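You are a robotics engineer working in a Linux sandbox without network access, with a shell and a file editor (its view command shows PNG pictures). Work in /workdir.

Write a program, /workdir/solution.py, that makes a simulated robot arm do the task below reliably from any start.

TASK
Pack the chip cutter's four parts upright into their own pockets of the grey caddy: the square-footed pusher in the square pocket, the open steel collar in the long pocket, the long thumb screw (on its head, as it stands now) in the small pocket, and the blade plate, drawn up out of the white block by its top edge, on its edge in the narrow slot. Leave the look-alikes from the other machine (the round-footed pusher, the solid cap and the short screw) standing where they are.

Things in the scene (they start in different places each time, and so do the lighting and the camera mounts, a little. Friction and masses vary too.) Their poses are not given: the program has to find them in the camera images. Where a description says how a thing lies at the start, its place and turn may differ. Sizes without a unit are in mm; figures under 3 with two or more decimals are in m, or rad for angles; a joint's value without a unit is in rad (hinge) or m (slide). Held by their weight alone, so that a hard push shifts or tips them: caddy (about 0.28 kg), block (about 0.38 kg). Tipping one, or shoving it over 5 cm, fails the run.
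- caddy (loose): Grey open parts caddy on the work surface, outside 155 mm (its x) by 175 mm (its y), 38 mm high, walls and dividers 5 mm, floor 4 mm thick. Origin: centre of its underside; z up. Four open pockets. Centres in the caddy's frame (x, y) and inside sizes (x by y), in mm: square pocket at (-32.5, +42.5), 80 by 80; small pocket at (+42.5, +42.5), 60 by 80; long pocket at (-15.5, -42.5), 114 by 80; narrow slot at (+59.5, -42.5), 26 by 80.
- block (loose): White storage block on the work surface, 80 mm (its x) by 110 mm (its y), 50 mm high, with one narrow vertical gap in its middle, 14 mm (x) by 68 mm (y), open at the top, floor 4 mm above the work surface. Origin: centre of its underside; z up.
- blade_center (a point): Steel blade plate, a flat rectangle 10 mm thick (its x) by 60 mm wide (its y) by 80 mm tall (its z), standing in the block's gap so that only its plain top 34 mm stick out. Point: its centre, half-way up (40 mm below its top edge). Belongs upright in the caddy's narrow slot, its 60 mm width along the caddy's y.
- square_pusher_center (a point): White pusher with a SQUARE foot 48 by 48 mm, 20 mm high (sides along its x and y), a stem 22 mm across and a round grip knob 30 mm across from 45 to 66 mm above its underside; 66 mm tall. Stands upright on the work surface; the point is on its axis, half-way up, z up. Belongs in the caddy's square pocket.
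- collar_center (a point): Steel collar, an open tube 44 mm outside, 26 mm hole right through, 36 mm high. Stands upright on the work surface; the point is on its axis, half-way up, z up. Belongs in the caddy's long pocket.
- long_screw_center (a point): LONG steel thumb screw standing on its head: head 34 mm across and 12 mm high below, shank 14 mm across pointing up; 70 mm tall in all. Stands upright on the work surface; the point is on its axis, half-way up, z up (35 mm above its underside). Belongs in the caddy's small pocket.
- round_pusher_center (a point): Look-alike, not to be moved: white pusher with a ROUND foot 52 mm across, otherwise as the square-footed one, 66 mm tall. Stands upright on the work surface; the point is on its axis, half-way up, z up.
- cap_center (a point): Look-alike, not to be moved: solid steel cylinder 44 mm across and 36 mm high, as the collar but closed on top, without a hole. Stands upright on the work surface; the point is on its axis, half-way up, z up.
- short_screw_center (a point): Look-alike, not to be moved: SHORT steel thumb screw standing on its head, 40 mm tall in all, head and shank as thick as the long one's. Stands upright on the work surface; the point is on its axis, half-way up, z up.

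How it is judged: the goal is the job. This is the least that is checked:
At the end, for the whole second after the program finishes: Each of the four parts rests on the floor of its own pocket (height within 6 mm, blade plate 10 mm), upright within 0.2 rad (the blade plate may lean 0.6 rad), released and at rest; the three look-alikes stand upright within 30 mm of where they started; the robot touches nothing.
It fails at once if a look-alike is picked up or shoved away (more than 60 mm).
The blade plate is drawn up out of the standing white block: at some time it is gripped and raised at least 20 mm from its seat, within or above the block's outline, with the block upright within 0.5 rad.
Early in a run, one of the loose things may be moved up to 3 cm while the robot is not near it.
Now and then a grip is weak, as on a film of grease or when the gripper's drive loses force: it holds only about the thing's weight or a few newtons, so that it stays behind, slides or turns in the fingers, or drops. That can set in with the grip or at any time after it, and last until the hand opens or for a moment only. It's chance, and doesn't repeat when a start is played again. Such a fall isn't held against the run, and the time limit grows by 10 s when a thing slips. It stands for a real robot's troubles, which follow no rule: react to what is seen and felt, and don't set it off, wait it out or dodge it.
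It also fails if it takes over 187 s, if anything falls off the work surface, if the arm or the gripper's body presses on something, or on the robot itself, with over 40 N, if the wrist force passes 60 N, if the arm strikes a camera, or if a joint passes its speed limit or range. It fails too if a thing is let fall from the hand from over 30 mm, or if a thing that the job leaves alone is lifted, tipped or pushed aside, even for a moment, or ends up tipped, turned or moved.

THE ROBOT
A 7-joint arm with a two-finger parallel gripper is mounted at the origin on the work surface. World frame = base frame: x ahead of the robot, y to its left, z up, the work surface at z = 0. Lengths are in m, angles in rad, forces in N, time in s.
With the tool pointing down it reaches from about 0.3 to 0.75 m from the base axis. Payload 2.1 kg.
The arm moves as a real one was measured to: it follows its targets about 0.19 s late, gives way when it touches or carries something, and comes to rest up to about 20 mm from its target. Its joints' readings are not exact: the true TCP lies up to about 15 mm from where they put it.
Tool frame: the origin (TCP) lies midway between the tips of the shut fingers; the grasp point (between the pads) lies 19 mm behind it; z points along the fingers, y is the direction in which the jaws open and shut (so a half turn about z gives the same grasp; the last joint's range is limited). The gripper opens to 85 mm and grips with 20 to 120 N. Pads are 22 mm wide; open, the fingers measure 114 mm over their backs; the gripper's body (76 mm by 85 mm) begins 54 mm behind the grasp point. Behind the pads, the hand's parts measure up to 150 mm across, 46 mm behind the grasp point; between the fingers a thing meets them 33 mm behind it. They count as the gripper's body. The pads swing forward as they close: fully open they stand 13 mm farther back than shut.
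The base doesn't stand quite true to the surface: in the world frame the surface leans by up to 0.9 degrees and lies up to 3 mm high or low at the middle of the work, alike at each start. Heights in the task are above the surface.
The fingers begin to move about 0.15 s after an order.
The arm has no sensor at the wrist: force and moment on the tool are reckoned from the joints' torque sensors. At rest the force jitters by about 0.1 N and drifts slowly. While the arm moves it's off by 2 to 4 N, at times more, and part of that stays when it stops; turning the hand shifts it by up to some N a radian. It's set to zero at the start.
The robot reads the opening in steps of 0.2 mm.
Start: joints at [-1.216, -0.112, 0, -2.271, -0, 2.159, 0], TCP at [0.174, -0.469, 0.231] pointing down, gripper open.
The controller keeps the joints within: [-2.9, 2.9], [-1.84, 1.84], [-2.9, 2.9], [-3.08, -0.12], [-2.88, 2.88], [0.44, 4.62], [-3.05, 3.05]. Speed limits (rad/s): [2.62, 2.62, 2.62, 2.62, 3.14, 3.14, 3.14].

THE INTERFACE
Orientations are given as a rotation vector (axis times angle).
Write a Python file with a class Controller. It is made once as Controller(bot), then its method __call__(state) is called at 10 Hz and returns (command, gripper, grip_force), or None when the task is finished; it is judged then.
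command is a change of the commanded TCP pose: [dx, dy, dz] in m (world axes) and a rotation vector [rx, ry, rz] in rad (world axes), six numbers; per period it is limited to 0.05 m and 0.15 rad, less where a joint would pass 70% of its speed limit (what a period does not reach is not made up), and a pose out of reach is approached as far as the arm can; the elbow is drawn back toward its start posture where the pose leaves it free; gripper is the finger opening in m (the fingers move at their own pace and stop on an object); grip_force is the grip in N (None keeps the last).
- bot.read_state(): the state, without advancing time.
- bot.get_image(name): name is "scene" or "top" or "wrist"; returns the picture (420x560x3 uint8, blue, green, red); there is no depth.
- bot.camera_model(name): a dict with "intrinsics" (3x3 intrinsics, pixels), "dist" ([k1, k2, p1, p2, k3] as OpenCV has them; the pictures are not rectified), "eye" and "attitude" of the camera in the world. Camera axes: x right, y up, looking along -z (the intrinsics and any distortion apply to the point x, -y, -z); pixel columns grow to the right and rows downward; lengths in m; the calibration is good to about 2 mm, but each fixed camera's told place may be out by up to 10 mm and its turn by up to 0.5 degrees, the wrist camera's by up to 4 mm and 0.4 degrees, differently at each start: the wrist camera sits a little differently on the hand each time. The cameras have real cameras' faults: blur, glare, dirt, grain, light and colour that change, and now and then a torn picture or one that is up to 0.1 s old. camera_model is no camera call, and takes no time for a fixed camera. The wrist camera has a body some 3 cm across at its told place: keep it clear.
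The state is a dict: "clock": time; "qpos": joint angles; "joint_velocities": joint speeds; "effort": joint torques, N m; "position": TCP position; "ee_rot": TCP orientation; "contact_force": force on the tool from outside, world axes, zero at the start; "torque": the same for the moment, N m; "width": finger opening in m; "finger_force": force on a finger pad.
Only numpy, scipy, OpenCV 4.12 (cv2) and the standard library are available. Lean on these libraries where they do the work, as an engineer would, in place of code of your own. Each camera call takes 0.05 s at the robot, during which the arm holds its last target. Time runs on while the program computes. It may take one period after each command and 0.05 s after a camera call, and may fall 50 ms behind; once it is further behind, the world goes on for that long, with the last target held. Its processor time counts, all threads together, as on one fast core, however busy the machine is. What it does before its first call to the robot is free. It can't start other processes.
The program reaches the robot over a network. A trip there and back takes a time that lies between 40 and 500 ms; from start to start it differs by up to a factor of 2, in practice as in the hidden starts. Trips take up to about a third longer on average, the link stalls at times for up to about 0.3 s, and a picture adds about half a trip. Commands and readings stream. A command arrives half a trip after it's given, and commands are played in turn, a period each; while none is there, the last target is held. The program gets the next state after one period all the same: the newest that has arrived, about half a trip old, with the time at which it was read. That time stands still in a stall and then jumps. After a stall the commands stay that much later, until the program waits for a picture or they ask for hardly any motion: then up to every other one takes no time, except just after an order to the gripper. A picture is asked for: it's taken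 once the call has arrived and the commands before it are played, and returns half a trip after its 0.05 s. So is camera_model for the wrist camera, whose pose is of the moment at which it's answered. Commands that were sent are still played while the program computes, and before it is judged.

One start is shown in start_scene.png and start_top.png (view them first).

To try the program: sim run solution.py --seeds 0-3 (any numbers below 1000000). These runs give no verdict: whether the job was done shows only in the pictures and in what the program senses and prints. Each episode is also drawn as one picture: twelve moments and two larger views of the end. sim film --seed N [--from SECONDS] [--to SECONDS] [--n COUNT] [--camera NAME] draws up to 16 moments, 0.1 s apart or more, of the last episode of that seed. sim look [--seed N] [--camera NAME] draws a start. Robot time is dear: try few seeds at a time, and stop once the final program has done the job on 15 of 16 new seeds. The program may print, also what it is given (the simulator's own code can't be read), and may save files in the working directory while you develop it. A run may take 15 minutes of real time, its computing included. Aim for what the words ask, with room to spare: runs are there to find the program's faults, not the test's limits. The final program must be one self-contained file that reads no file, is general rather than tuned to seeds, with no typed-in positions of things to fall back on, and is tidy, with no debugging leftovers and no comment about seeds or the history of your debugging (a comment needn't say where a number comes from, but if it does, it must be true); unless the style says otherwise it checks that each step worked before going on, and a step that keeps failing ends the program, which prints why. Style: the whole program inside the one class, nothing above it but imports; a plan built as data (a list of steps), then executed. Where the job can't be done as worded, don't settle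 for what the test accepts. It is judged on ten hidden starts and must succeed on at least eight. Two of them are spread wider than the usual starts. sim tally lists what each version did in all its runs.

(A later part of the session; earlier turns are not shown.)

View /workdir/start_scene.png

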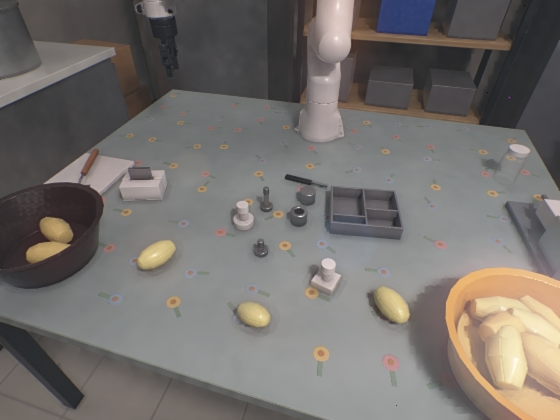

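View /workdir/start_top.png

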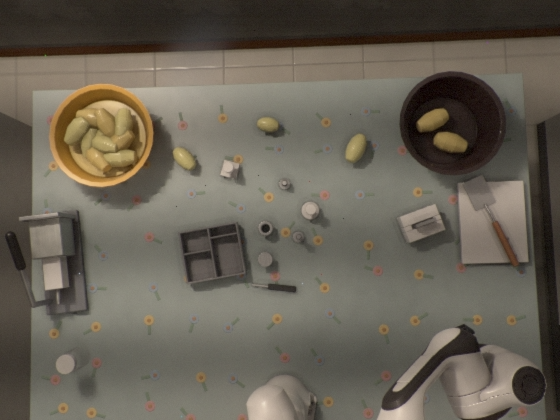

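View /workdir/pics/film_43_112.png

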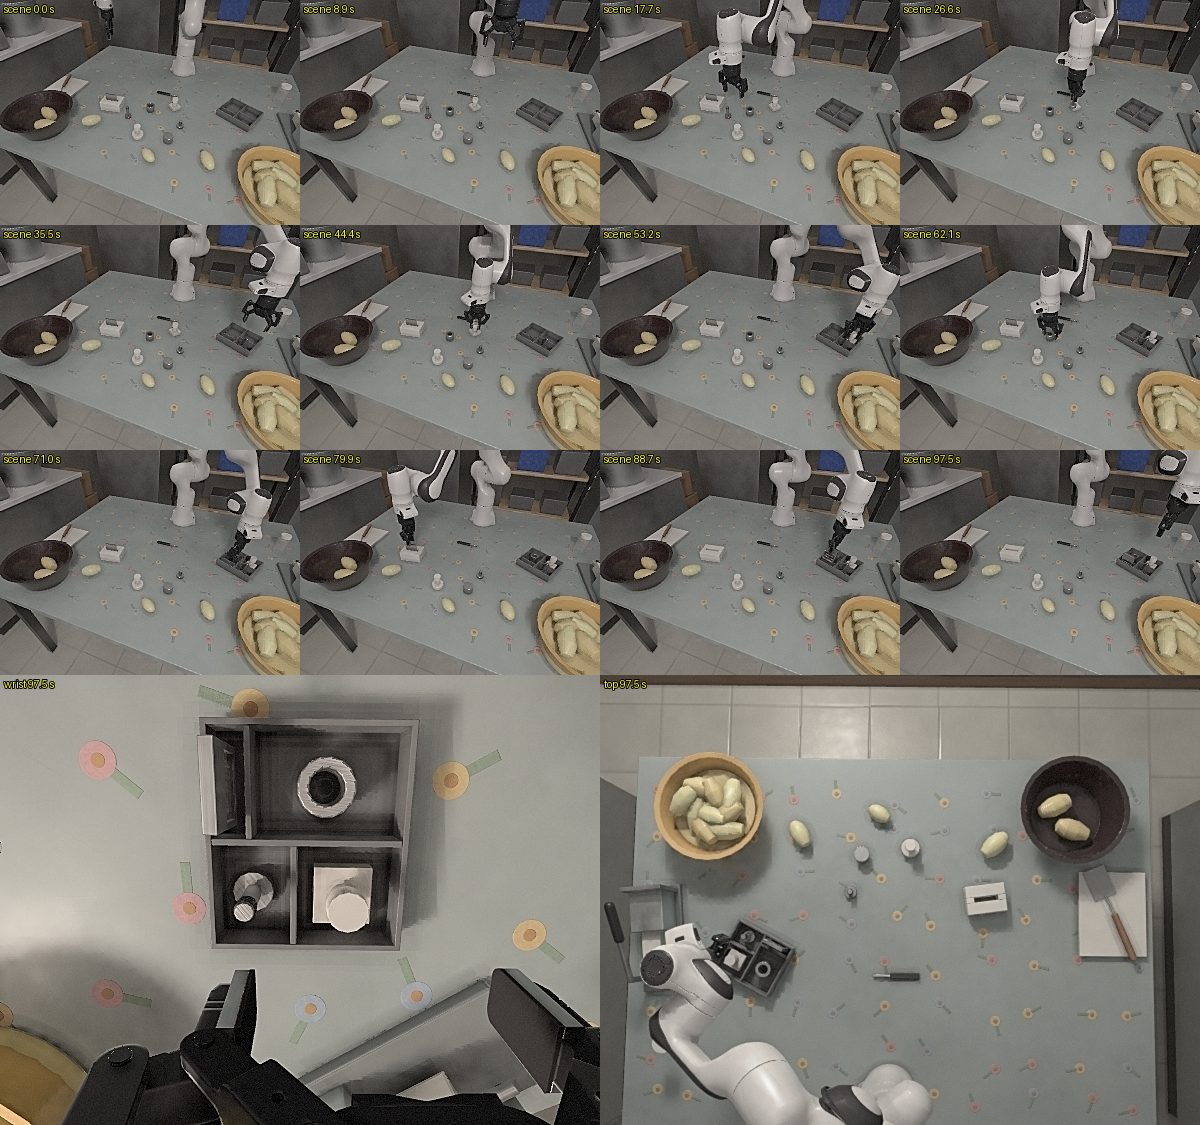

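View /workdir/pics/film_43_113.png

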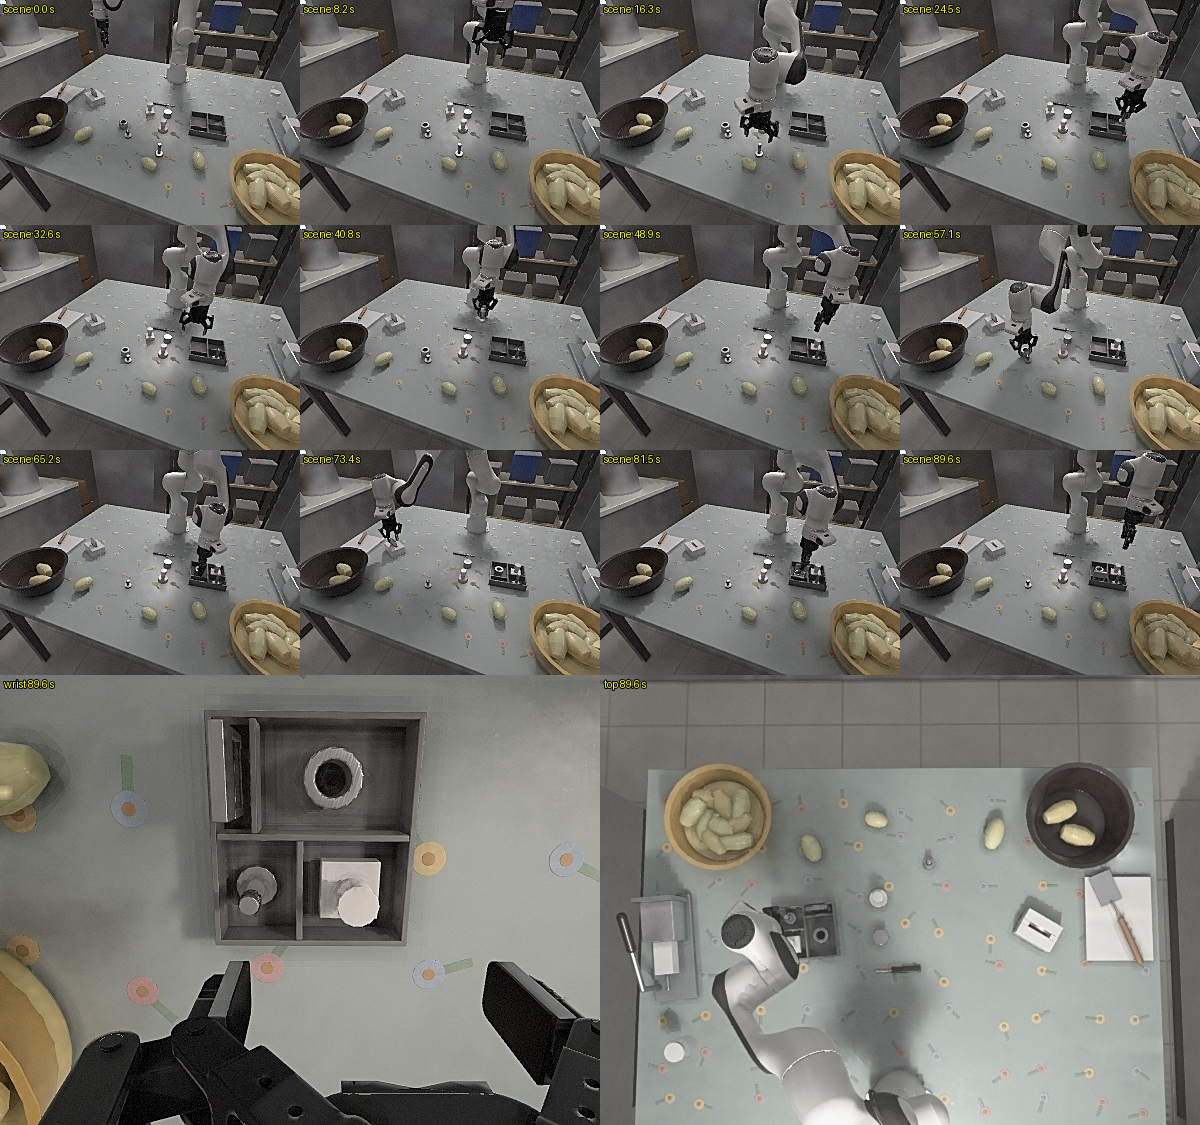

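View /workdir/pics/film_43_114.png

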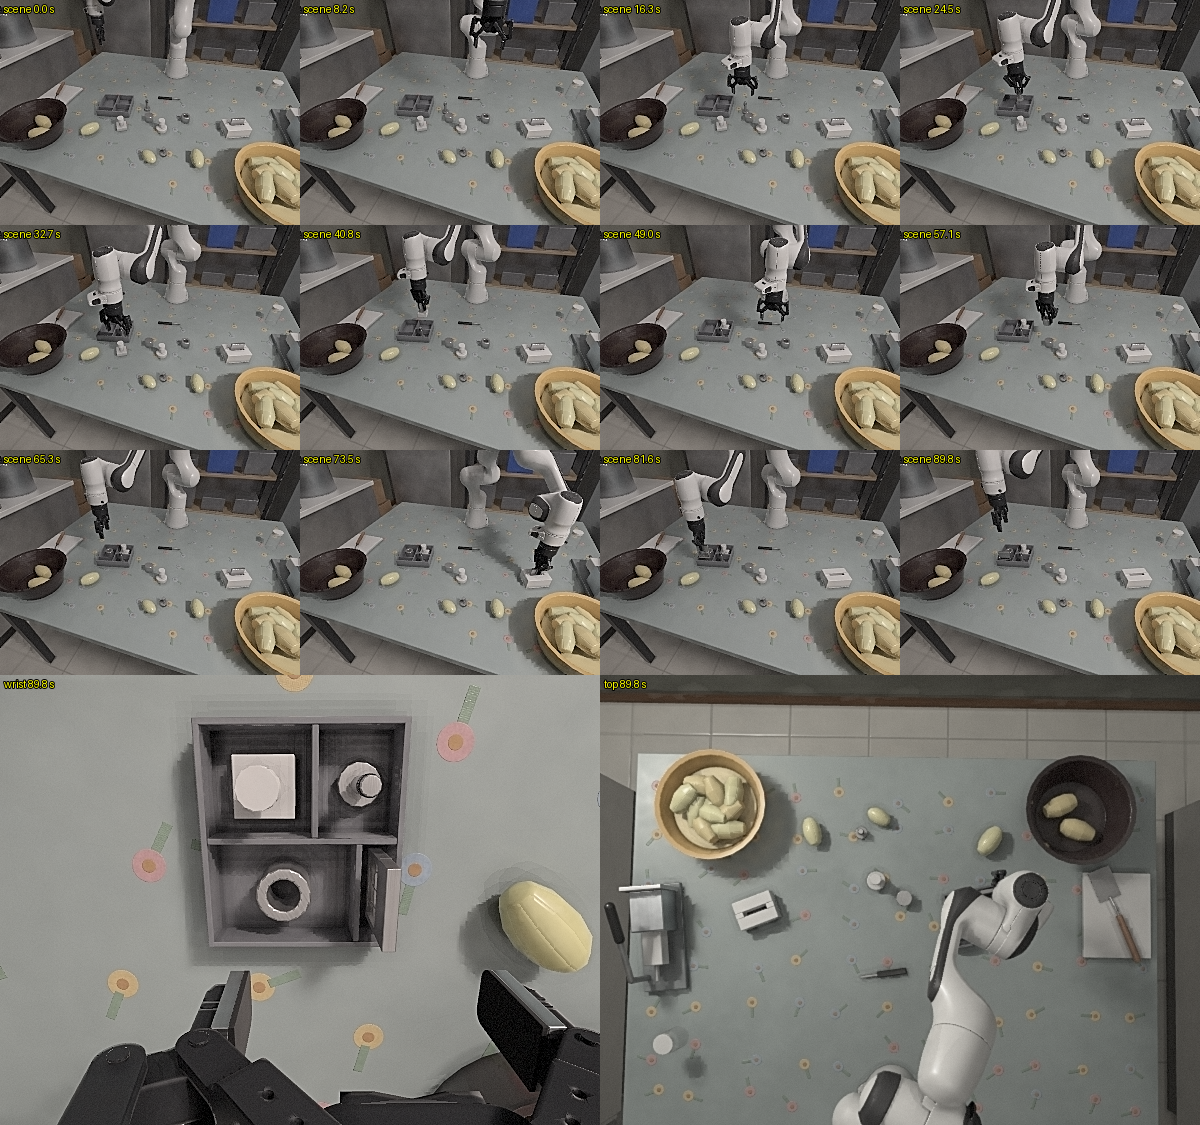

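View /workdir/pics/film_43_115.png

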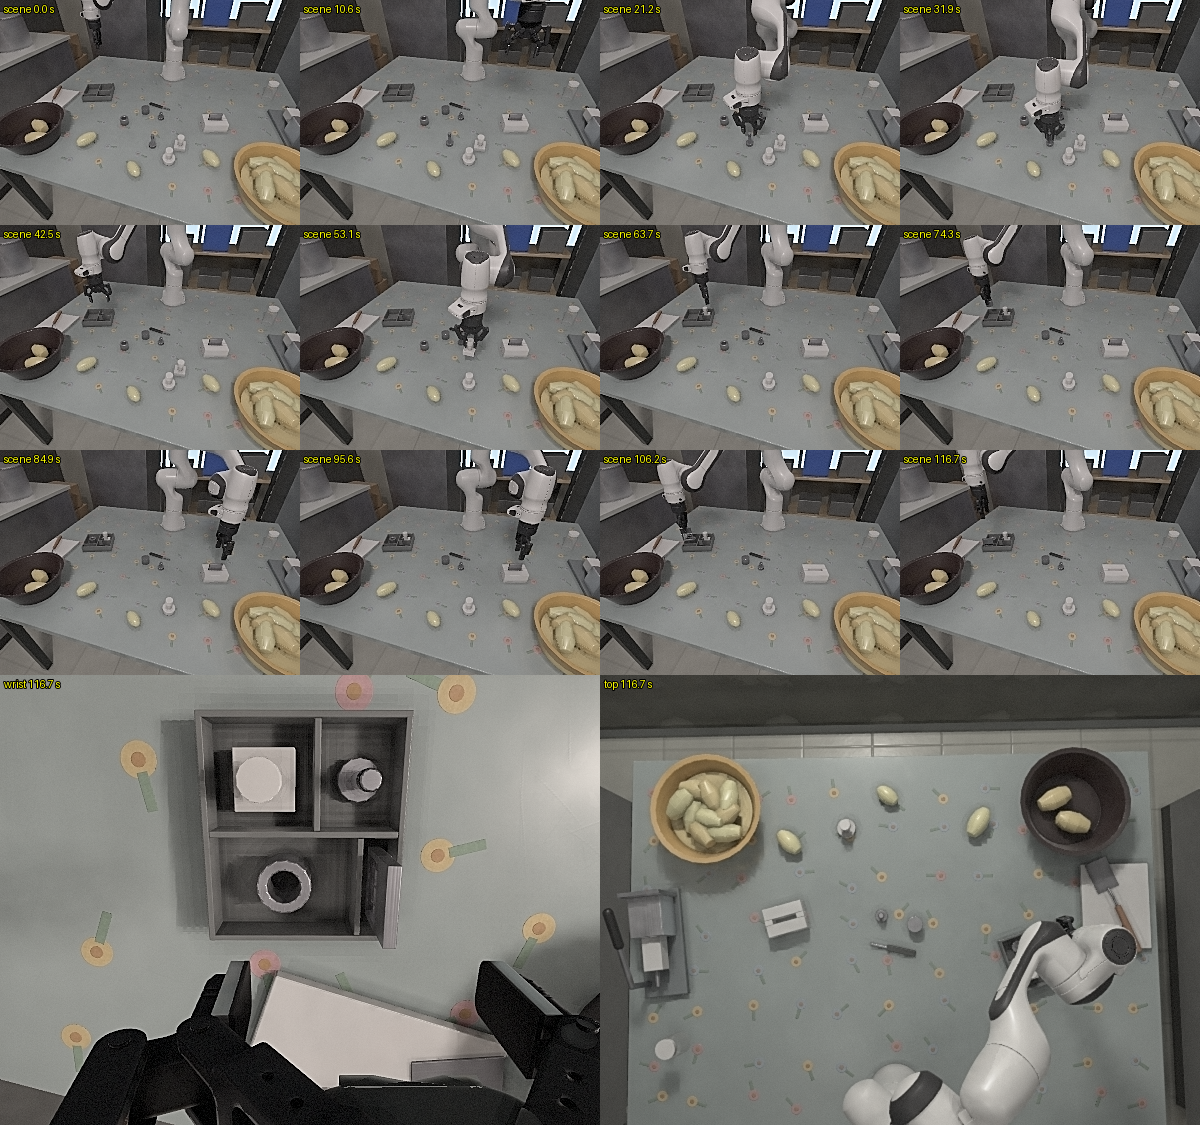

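```bash
cd /workdir && sim run solution.py --seeds 116-119
```

```text
seed 116: ran (95.73 s, 6.12 s of it while the program computed)
  peaks (forces smoothed over 0.04 s; joint_speed as a share of its limit): {'wrist_N': 8.24, 'joint_speed': 0.3}
  printed:
    58.4 s: 'pick collar' failed: the grip was weak
    All four parts are packed.
seed 117: ran (101.72 s, 6.17 s of it while the program computed)
  peaks (forces smoothed over 0.04 s; joint_speed as a share of its limit): {'wrist_N': 10.15, 'joint_speed': 0.31}
  printed:
    All four parts are packed.
seed 118: ran (104.92 s, 7.09 s of it while the program computed)
  peaks (forces smoothed over 0.04 s; joint_speed as a share of its limit): {'wrist_N': 8.08, 'joint_speed': 0.35}
  printed:
    19.4 s: 'pick long screw' failed: it is not seen standing where it was
    All four parts are packed.
seed 119: ran (91.62 s, 5.73 s of it while the program computed)
  peaks (forces smoothed over 0.04 s; joint_speed as a share of its limit): {'wrist_N': 9.49, 'joint_speed': 0.38}
  printed:
    All four parts are packed.
seed 116 drawn, picture: /workdir/pics/film_47_116.png
seed 117 drawn, picture: /workdir/pics/film_47_117.png
seed 118 drawn, picture: /workdir/pics/film_47_118.png
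seed 119 drawn, picture: /workdir/pics/film_47_119.png
4 run
```

View /workdir/pics/film_47_116.png

View /workdir/pics/film_47_117.png

View /workdir/pics/film_47_118.png

View /workdir/pics/film_47_119.png

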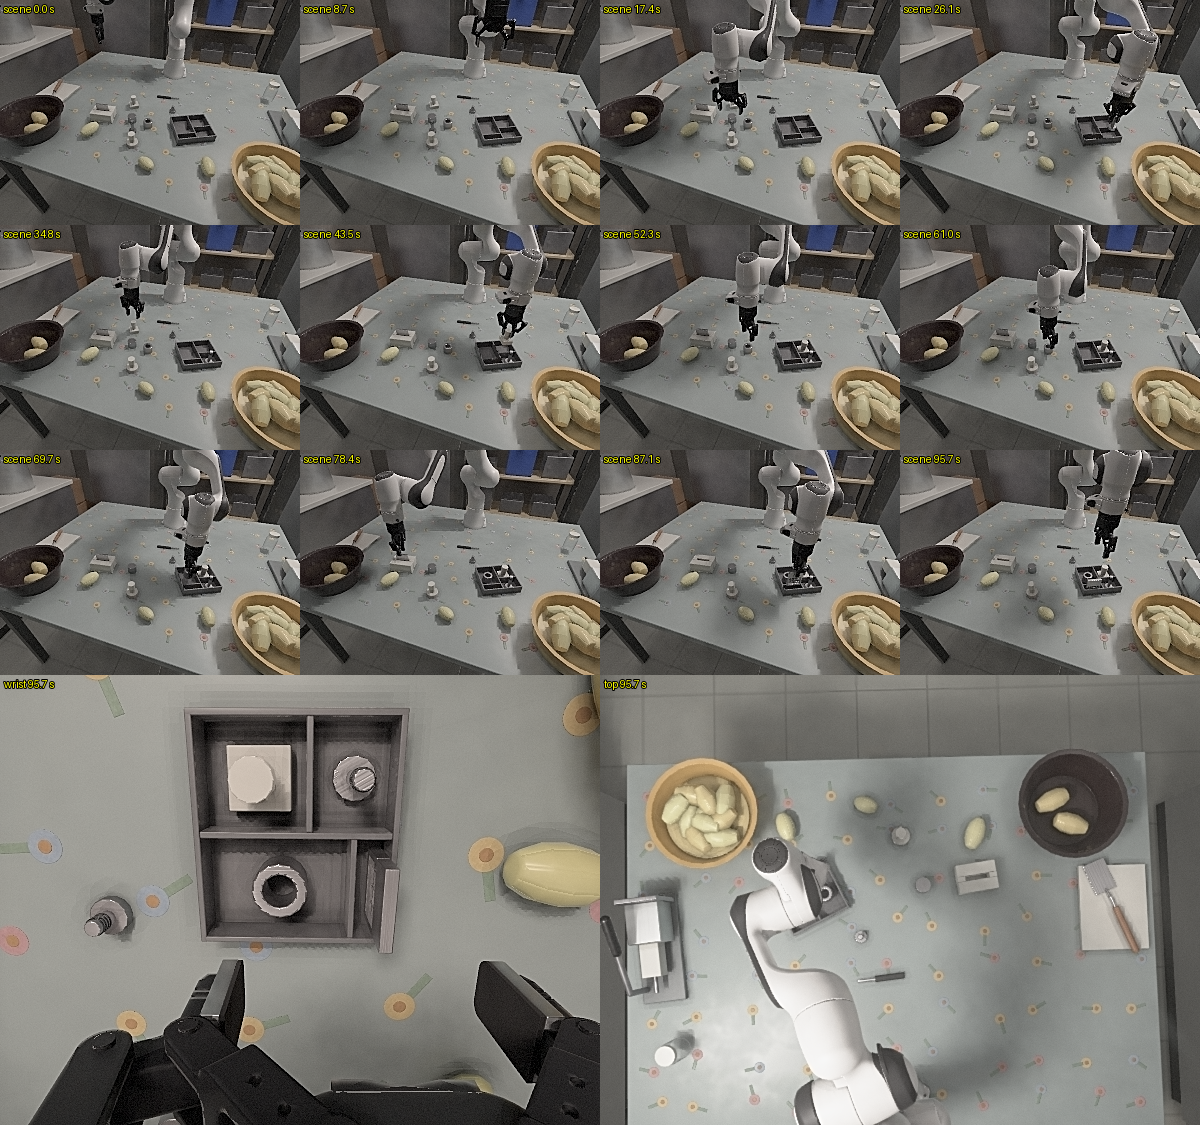

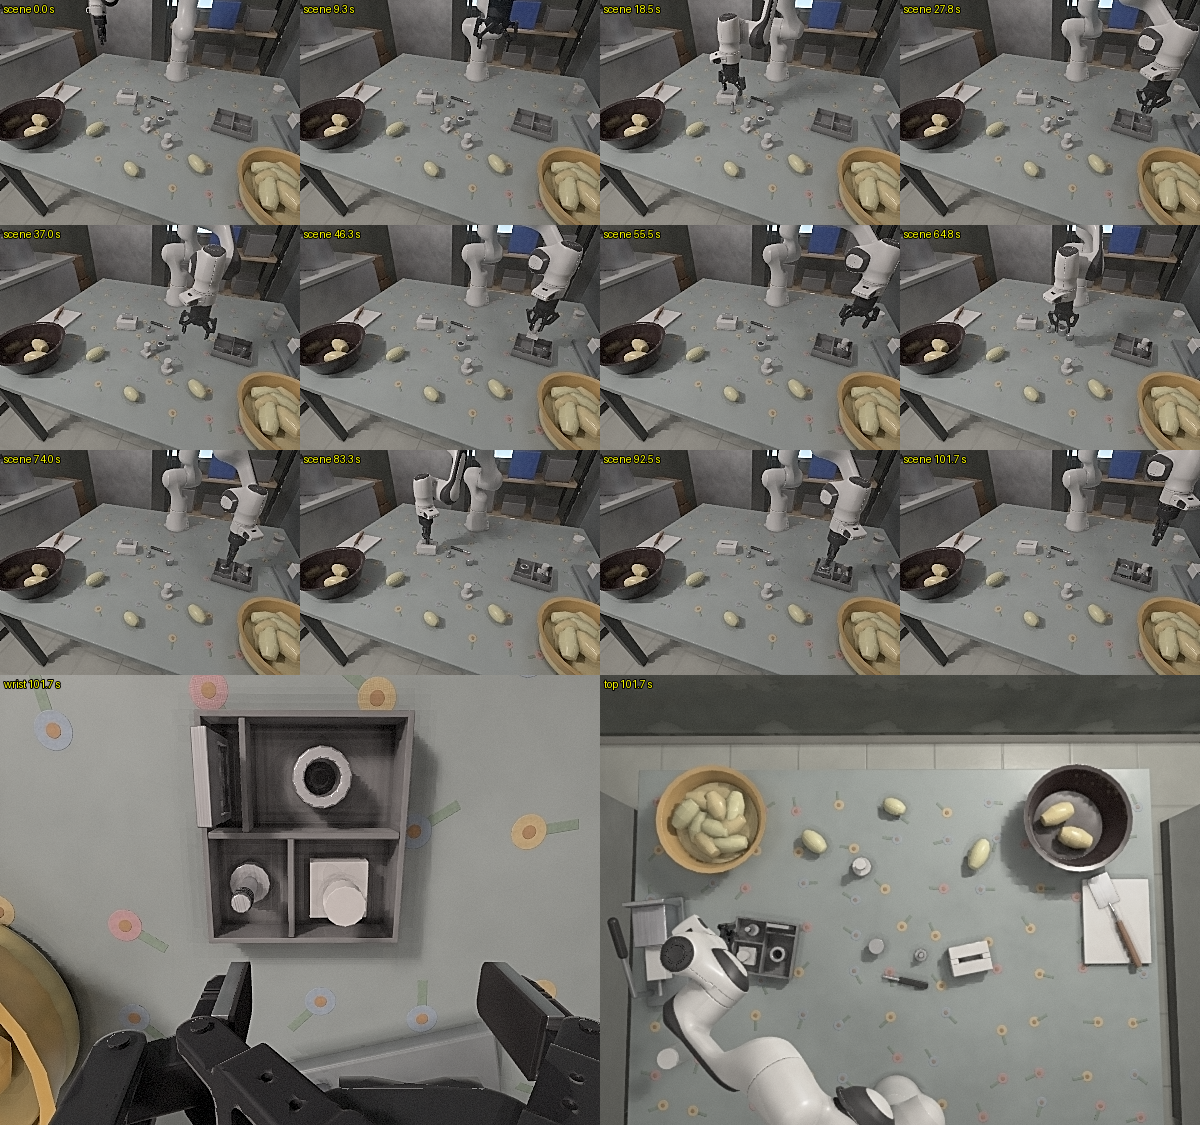

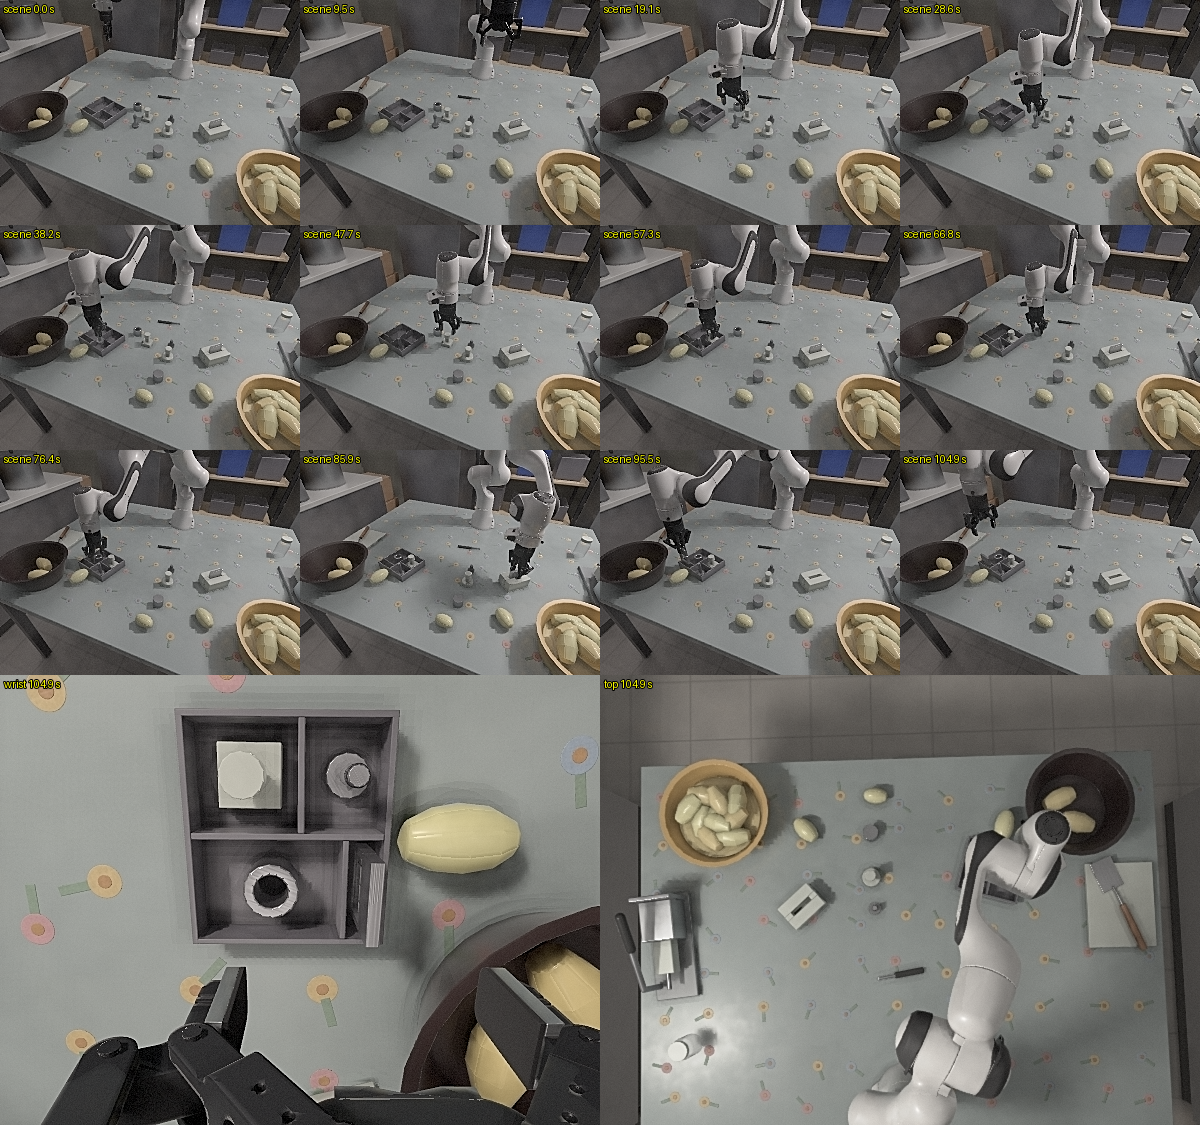

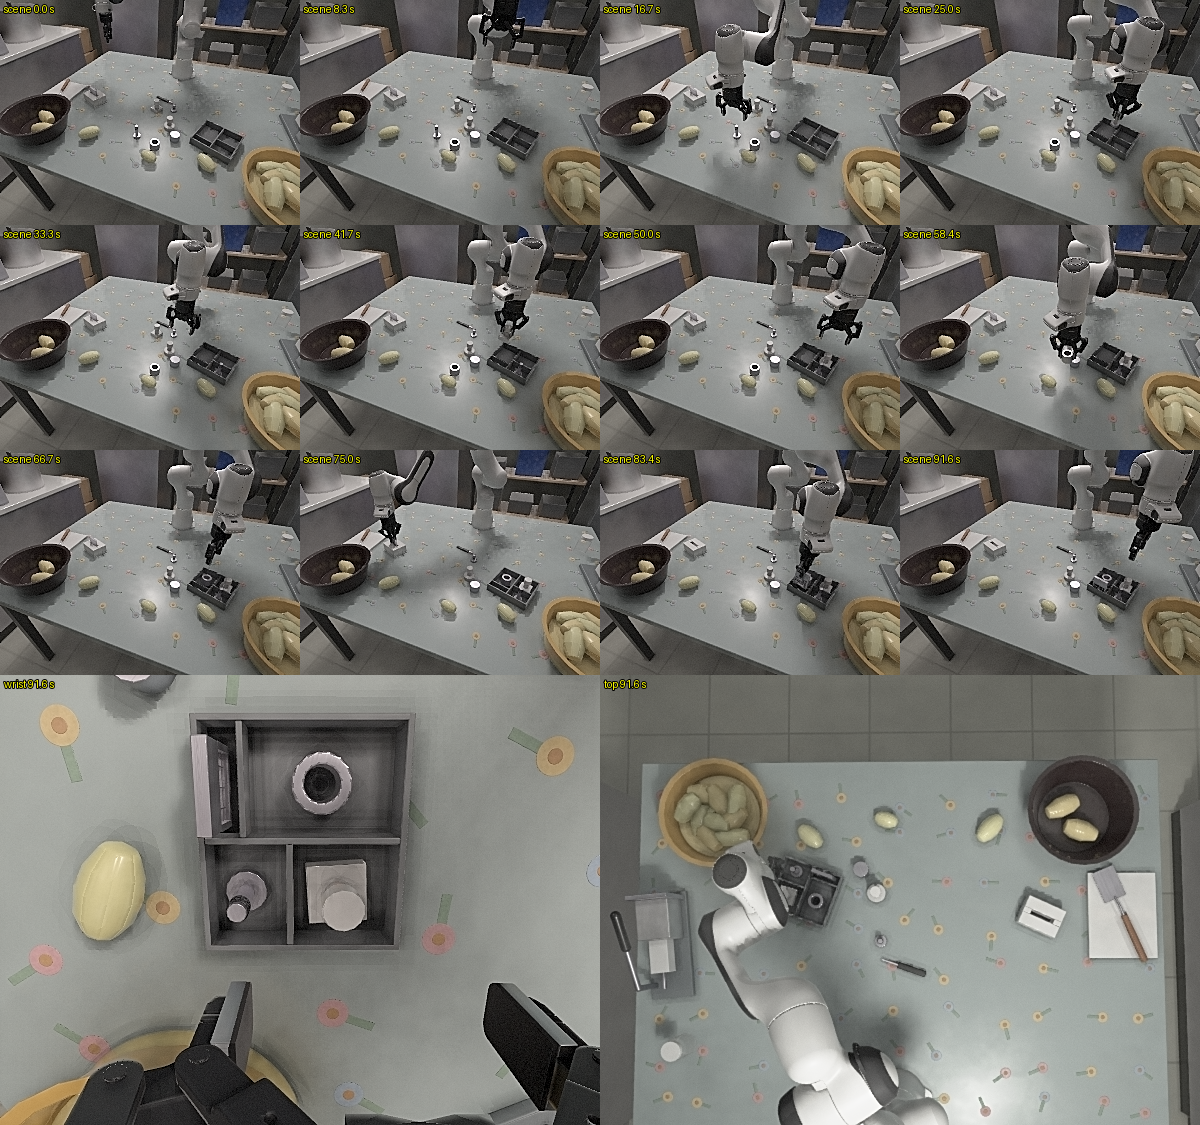

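```bash
cd /workdir && sim run solution.py --seeds 120-123
```

```text
seed 120: ran (141.97 s, 20.33 s of it while the program computed)
  peaks (forces smoothed over 0.04 s; joint_speed as a share of its limit): {'wrist_N': 8.19, 'joint_speed': 0.37}
  printed:
    24.8 s: 'pick long screw' failed: the grip was weak
    32.7 s: 'pick long screw' failed: the grip was weak
    57.8 s: 'pick square pusher' failed: the grip was weak
    The square pusher is no longer seen standing in its pocket.
    119.2 s: 'take_up square pusher' failed: it lies where the hand cannot get at it
    127.4 s: 'take_up square pusher' failed: it lies where the hand cannot get at it
    All four parts are packed.
seed 121: ran (87.38 s, 5.85 s of it while the program computed)
  peaks (forces smoothed over 0.04 s; joint_speed as a share of its limit): {'wrist_N': 7.98, 'joint_speed': 0.32}
  printed:
    All four parts are packed.
seed 122: ran (93.8 s, 6.09 s of it while the program computed)
  peaks (forces smoothed over 0.04 s; joint_speed as a share of its limit): {'wrist_N': 8.29, 'joint_speed': 0.32}
  printed:
    All four parts are packed.
seed 123: ran (102.93 s, 5.9 s of it while the program computed)
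  peaks (forces smoothed over 0.04 s; joint_speed as a share of its limit): {'wrist_N': 11.48, 'joint_speed': 0.33}
  printed:
    All four parts are packed.
seed 120 drawn, picture: /workdir/pics/film_51_120.png
seed 121 drawn, picture: /workdir/pics/film_51_121.png
seed 122 drawn, picture: /workdir/pics/film_51_122.png
seed 123 drawn, picture: /workdir/pics/film_51_123.png
4 run
```

View /workdir/pics/film_51_120.png

View /workdir/pics/film_51_121.png

View /workdir/pics/film_51_122.png

View /workdir/pics/film_51_123.png

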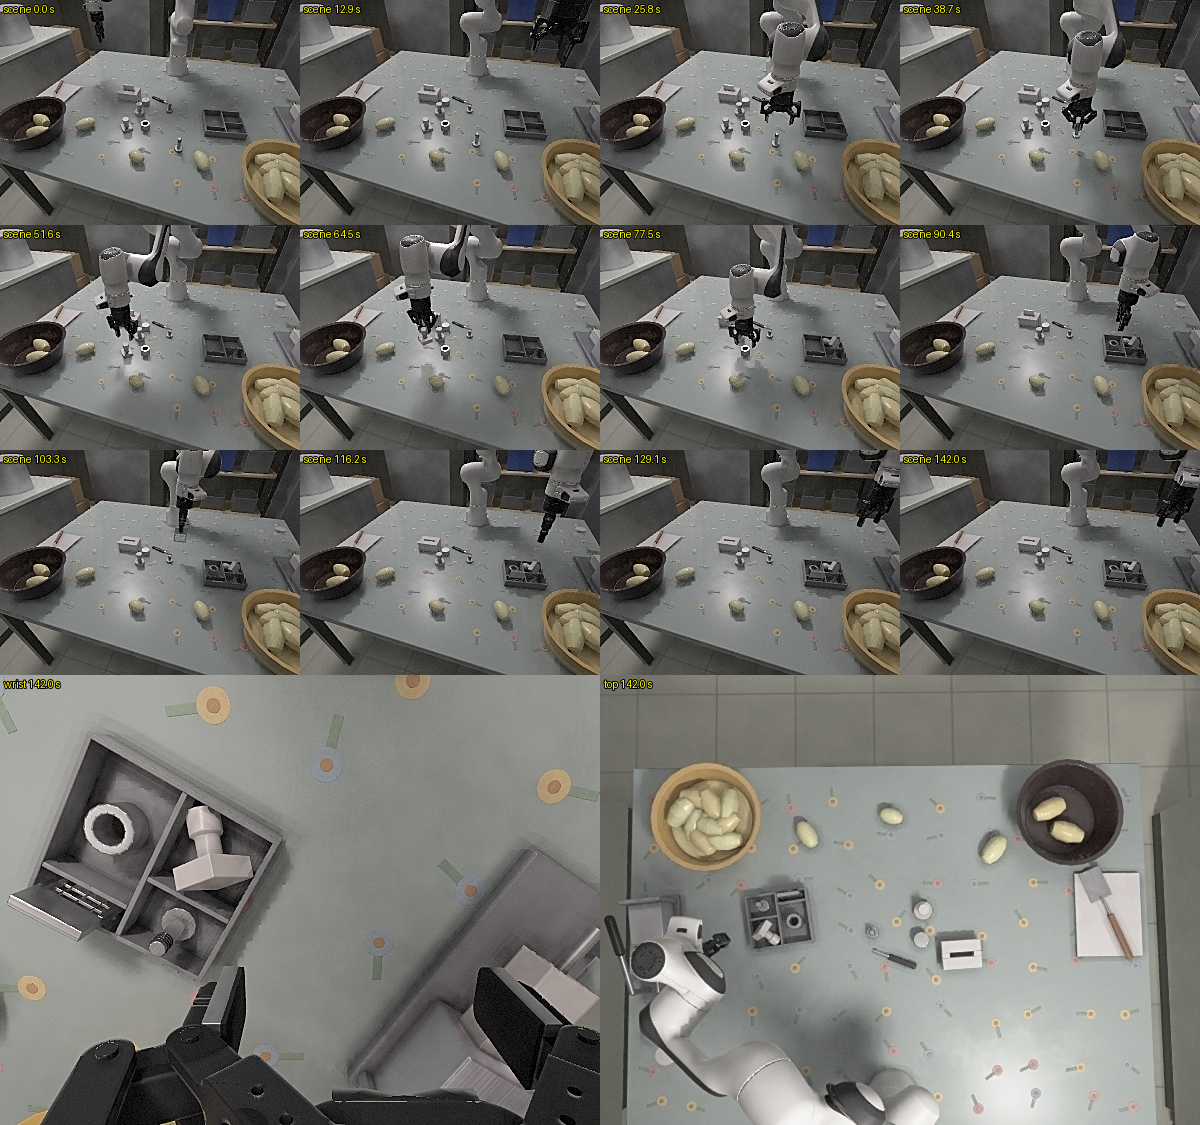

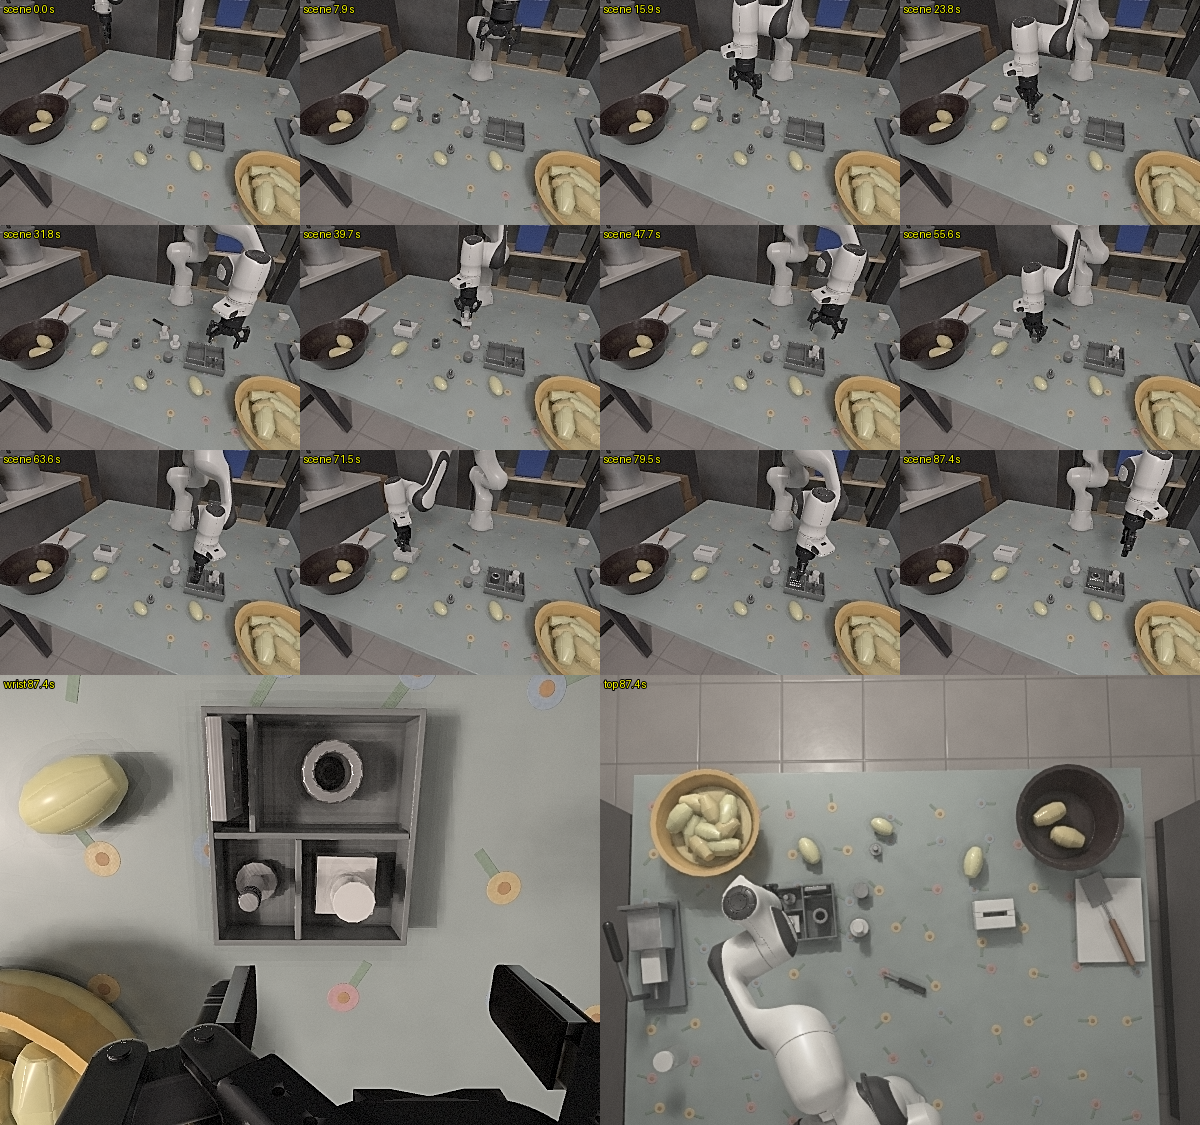

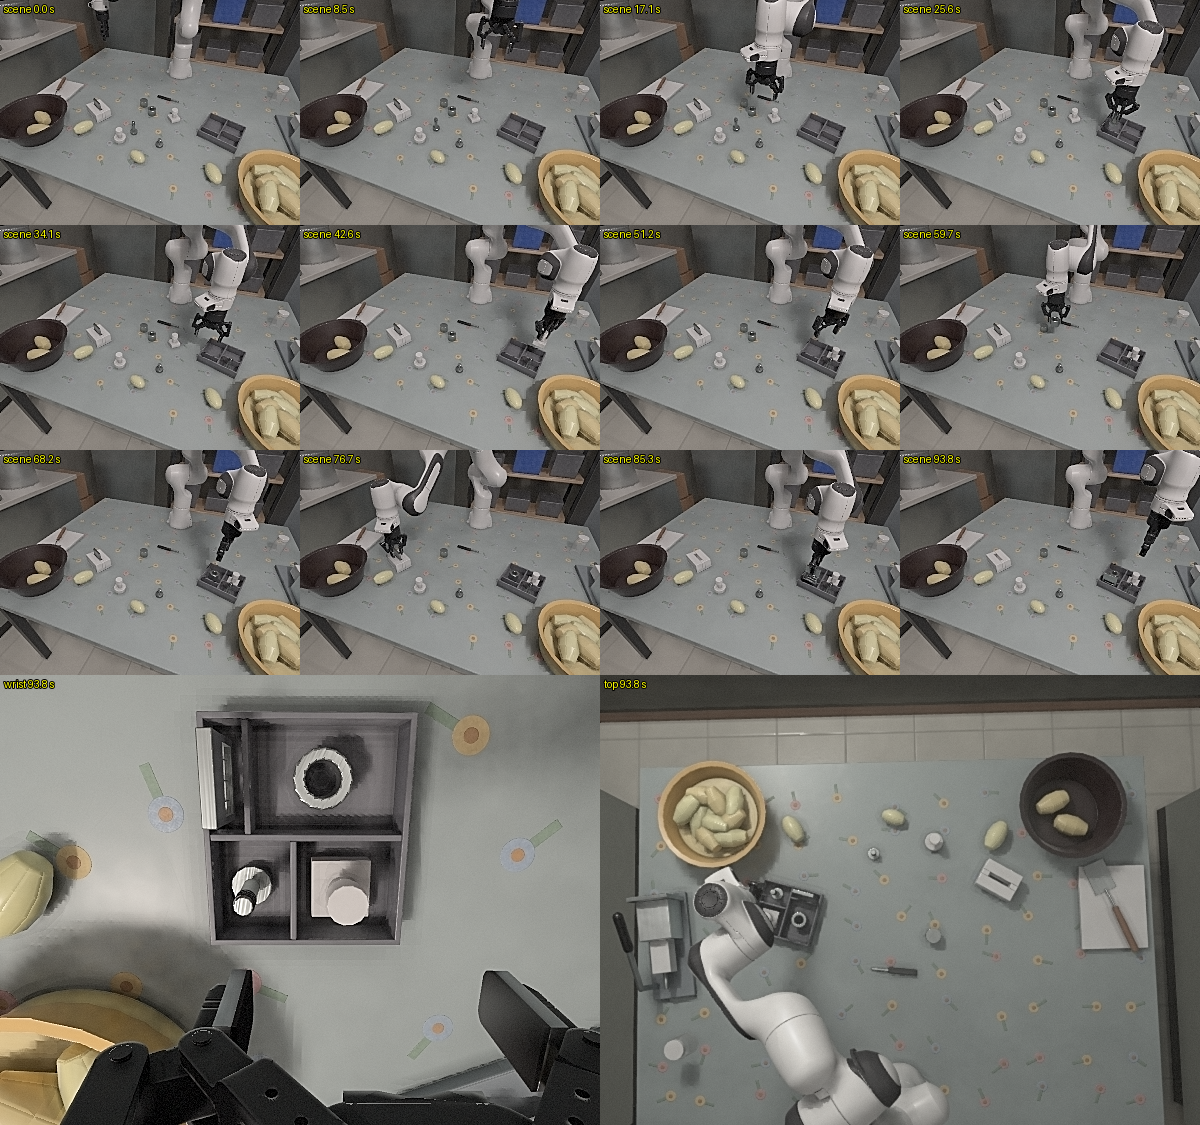

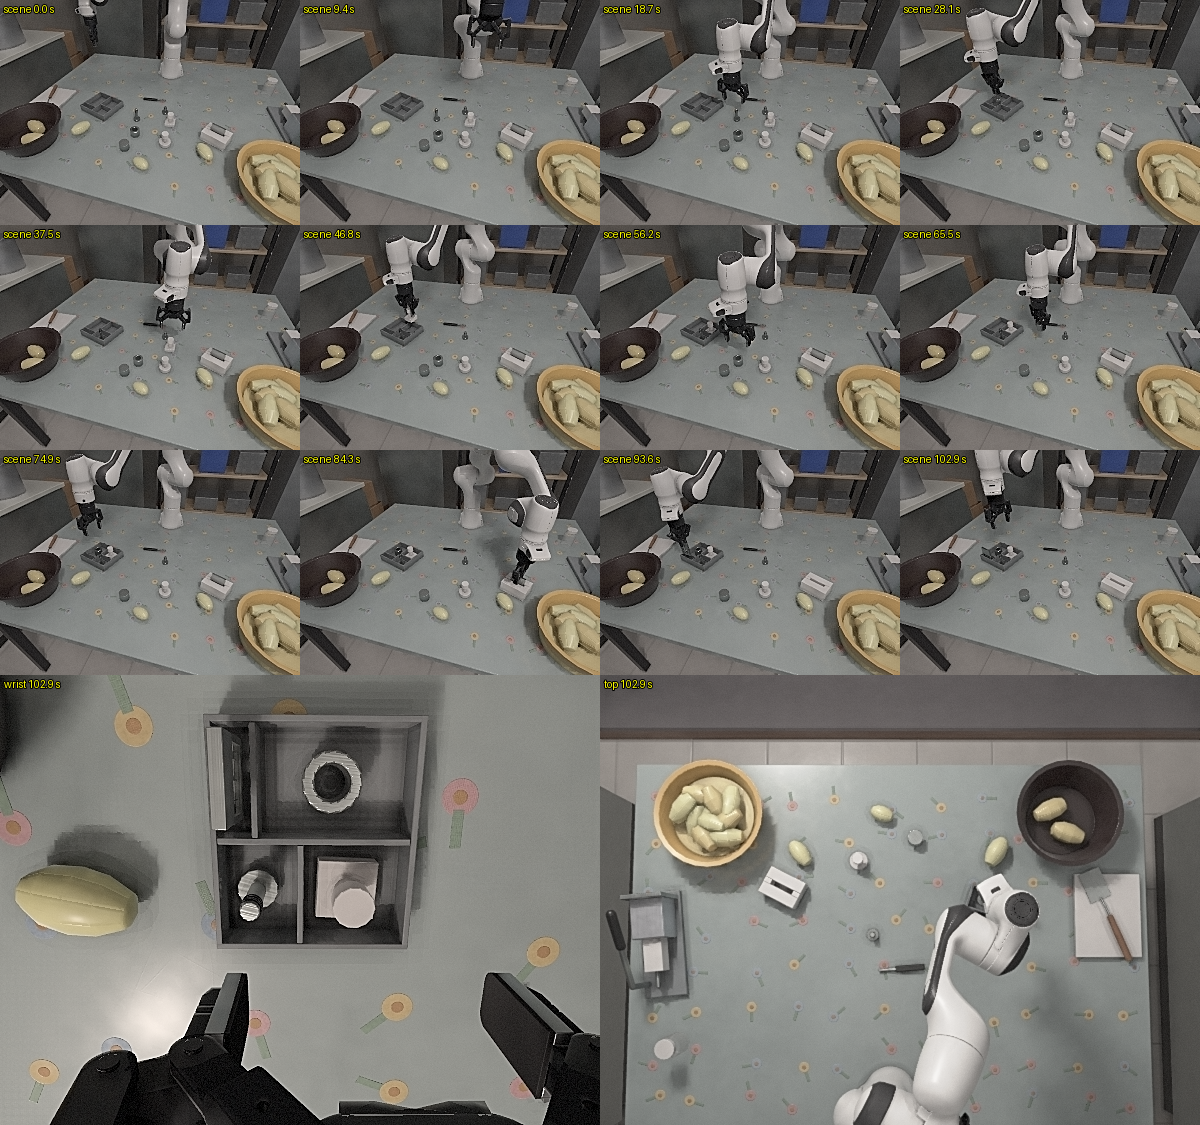

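```bash
cd /workdir && sim film --seed 120 --from 63.5 --to 76 --n 16 --camera wrist
```

```text
picture: /workdir/pics/part_2_120.png
```

View /workdir/pics/part_2_120.png

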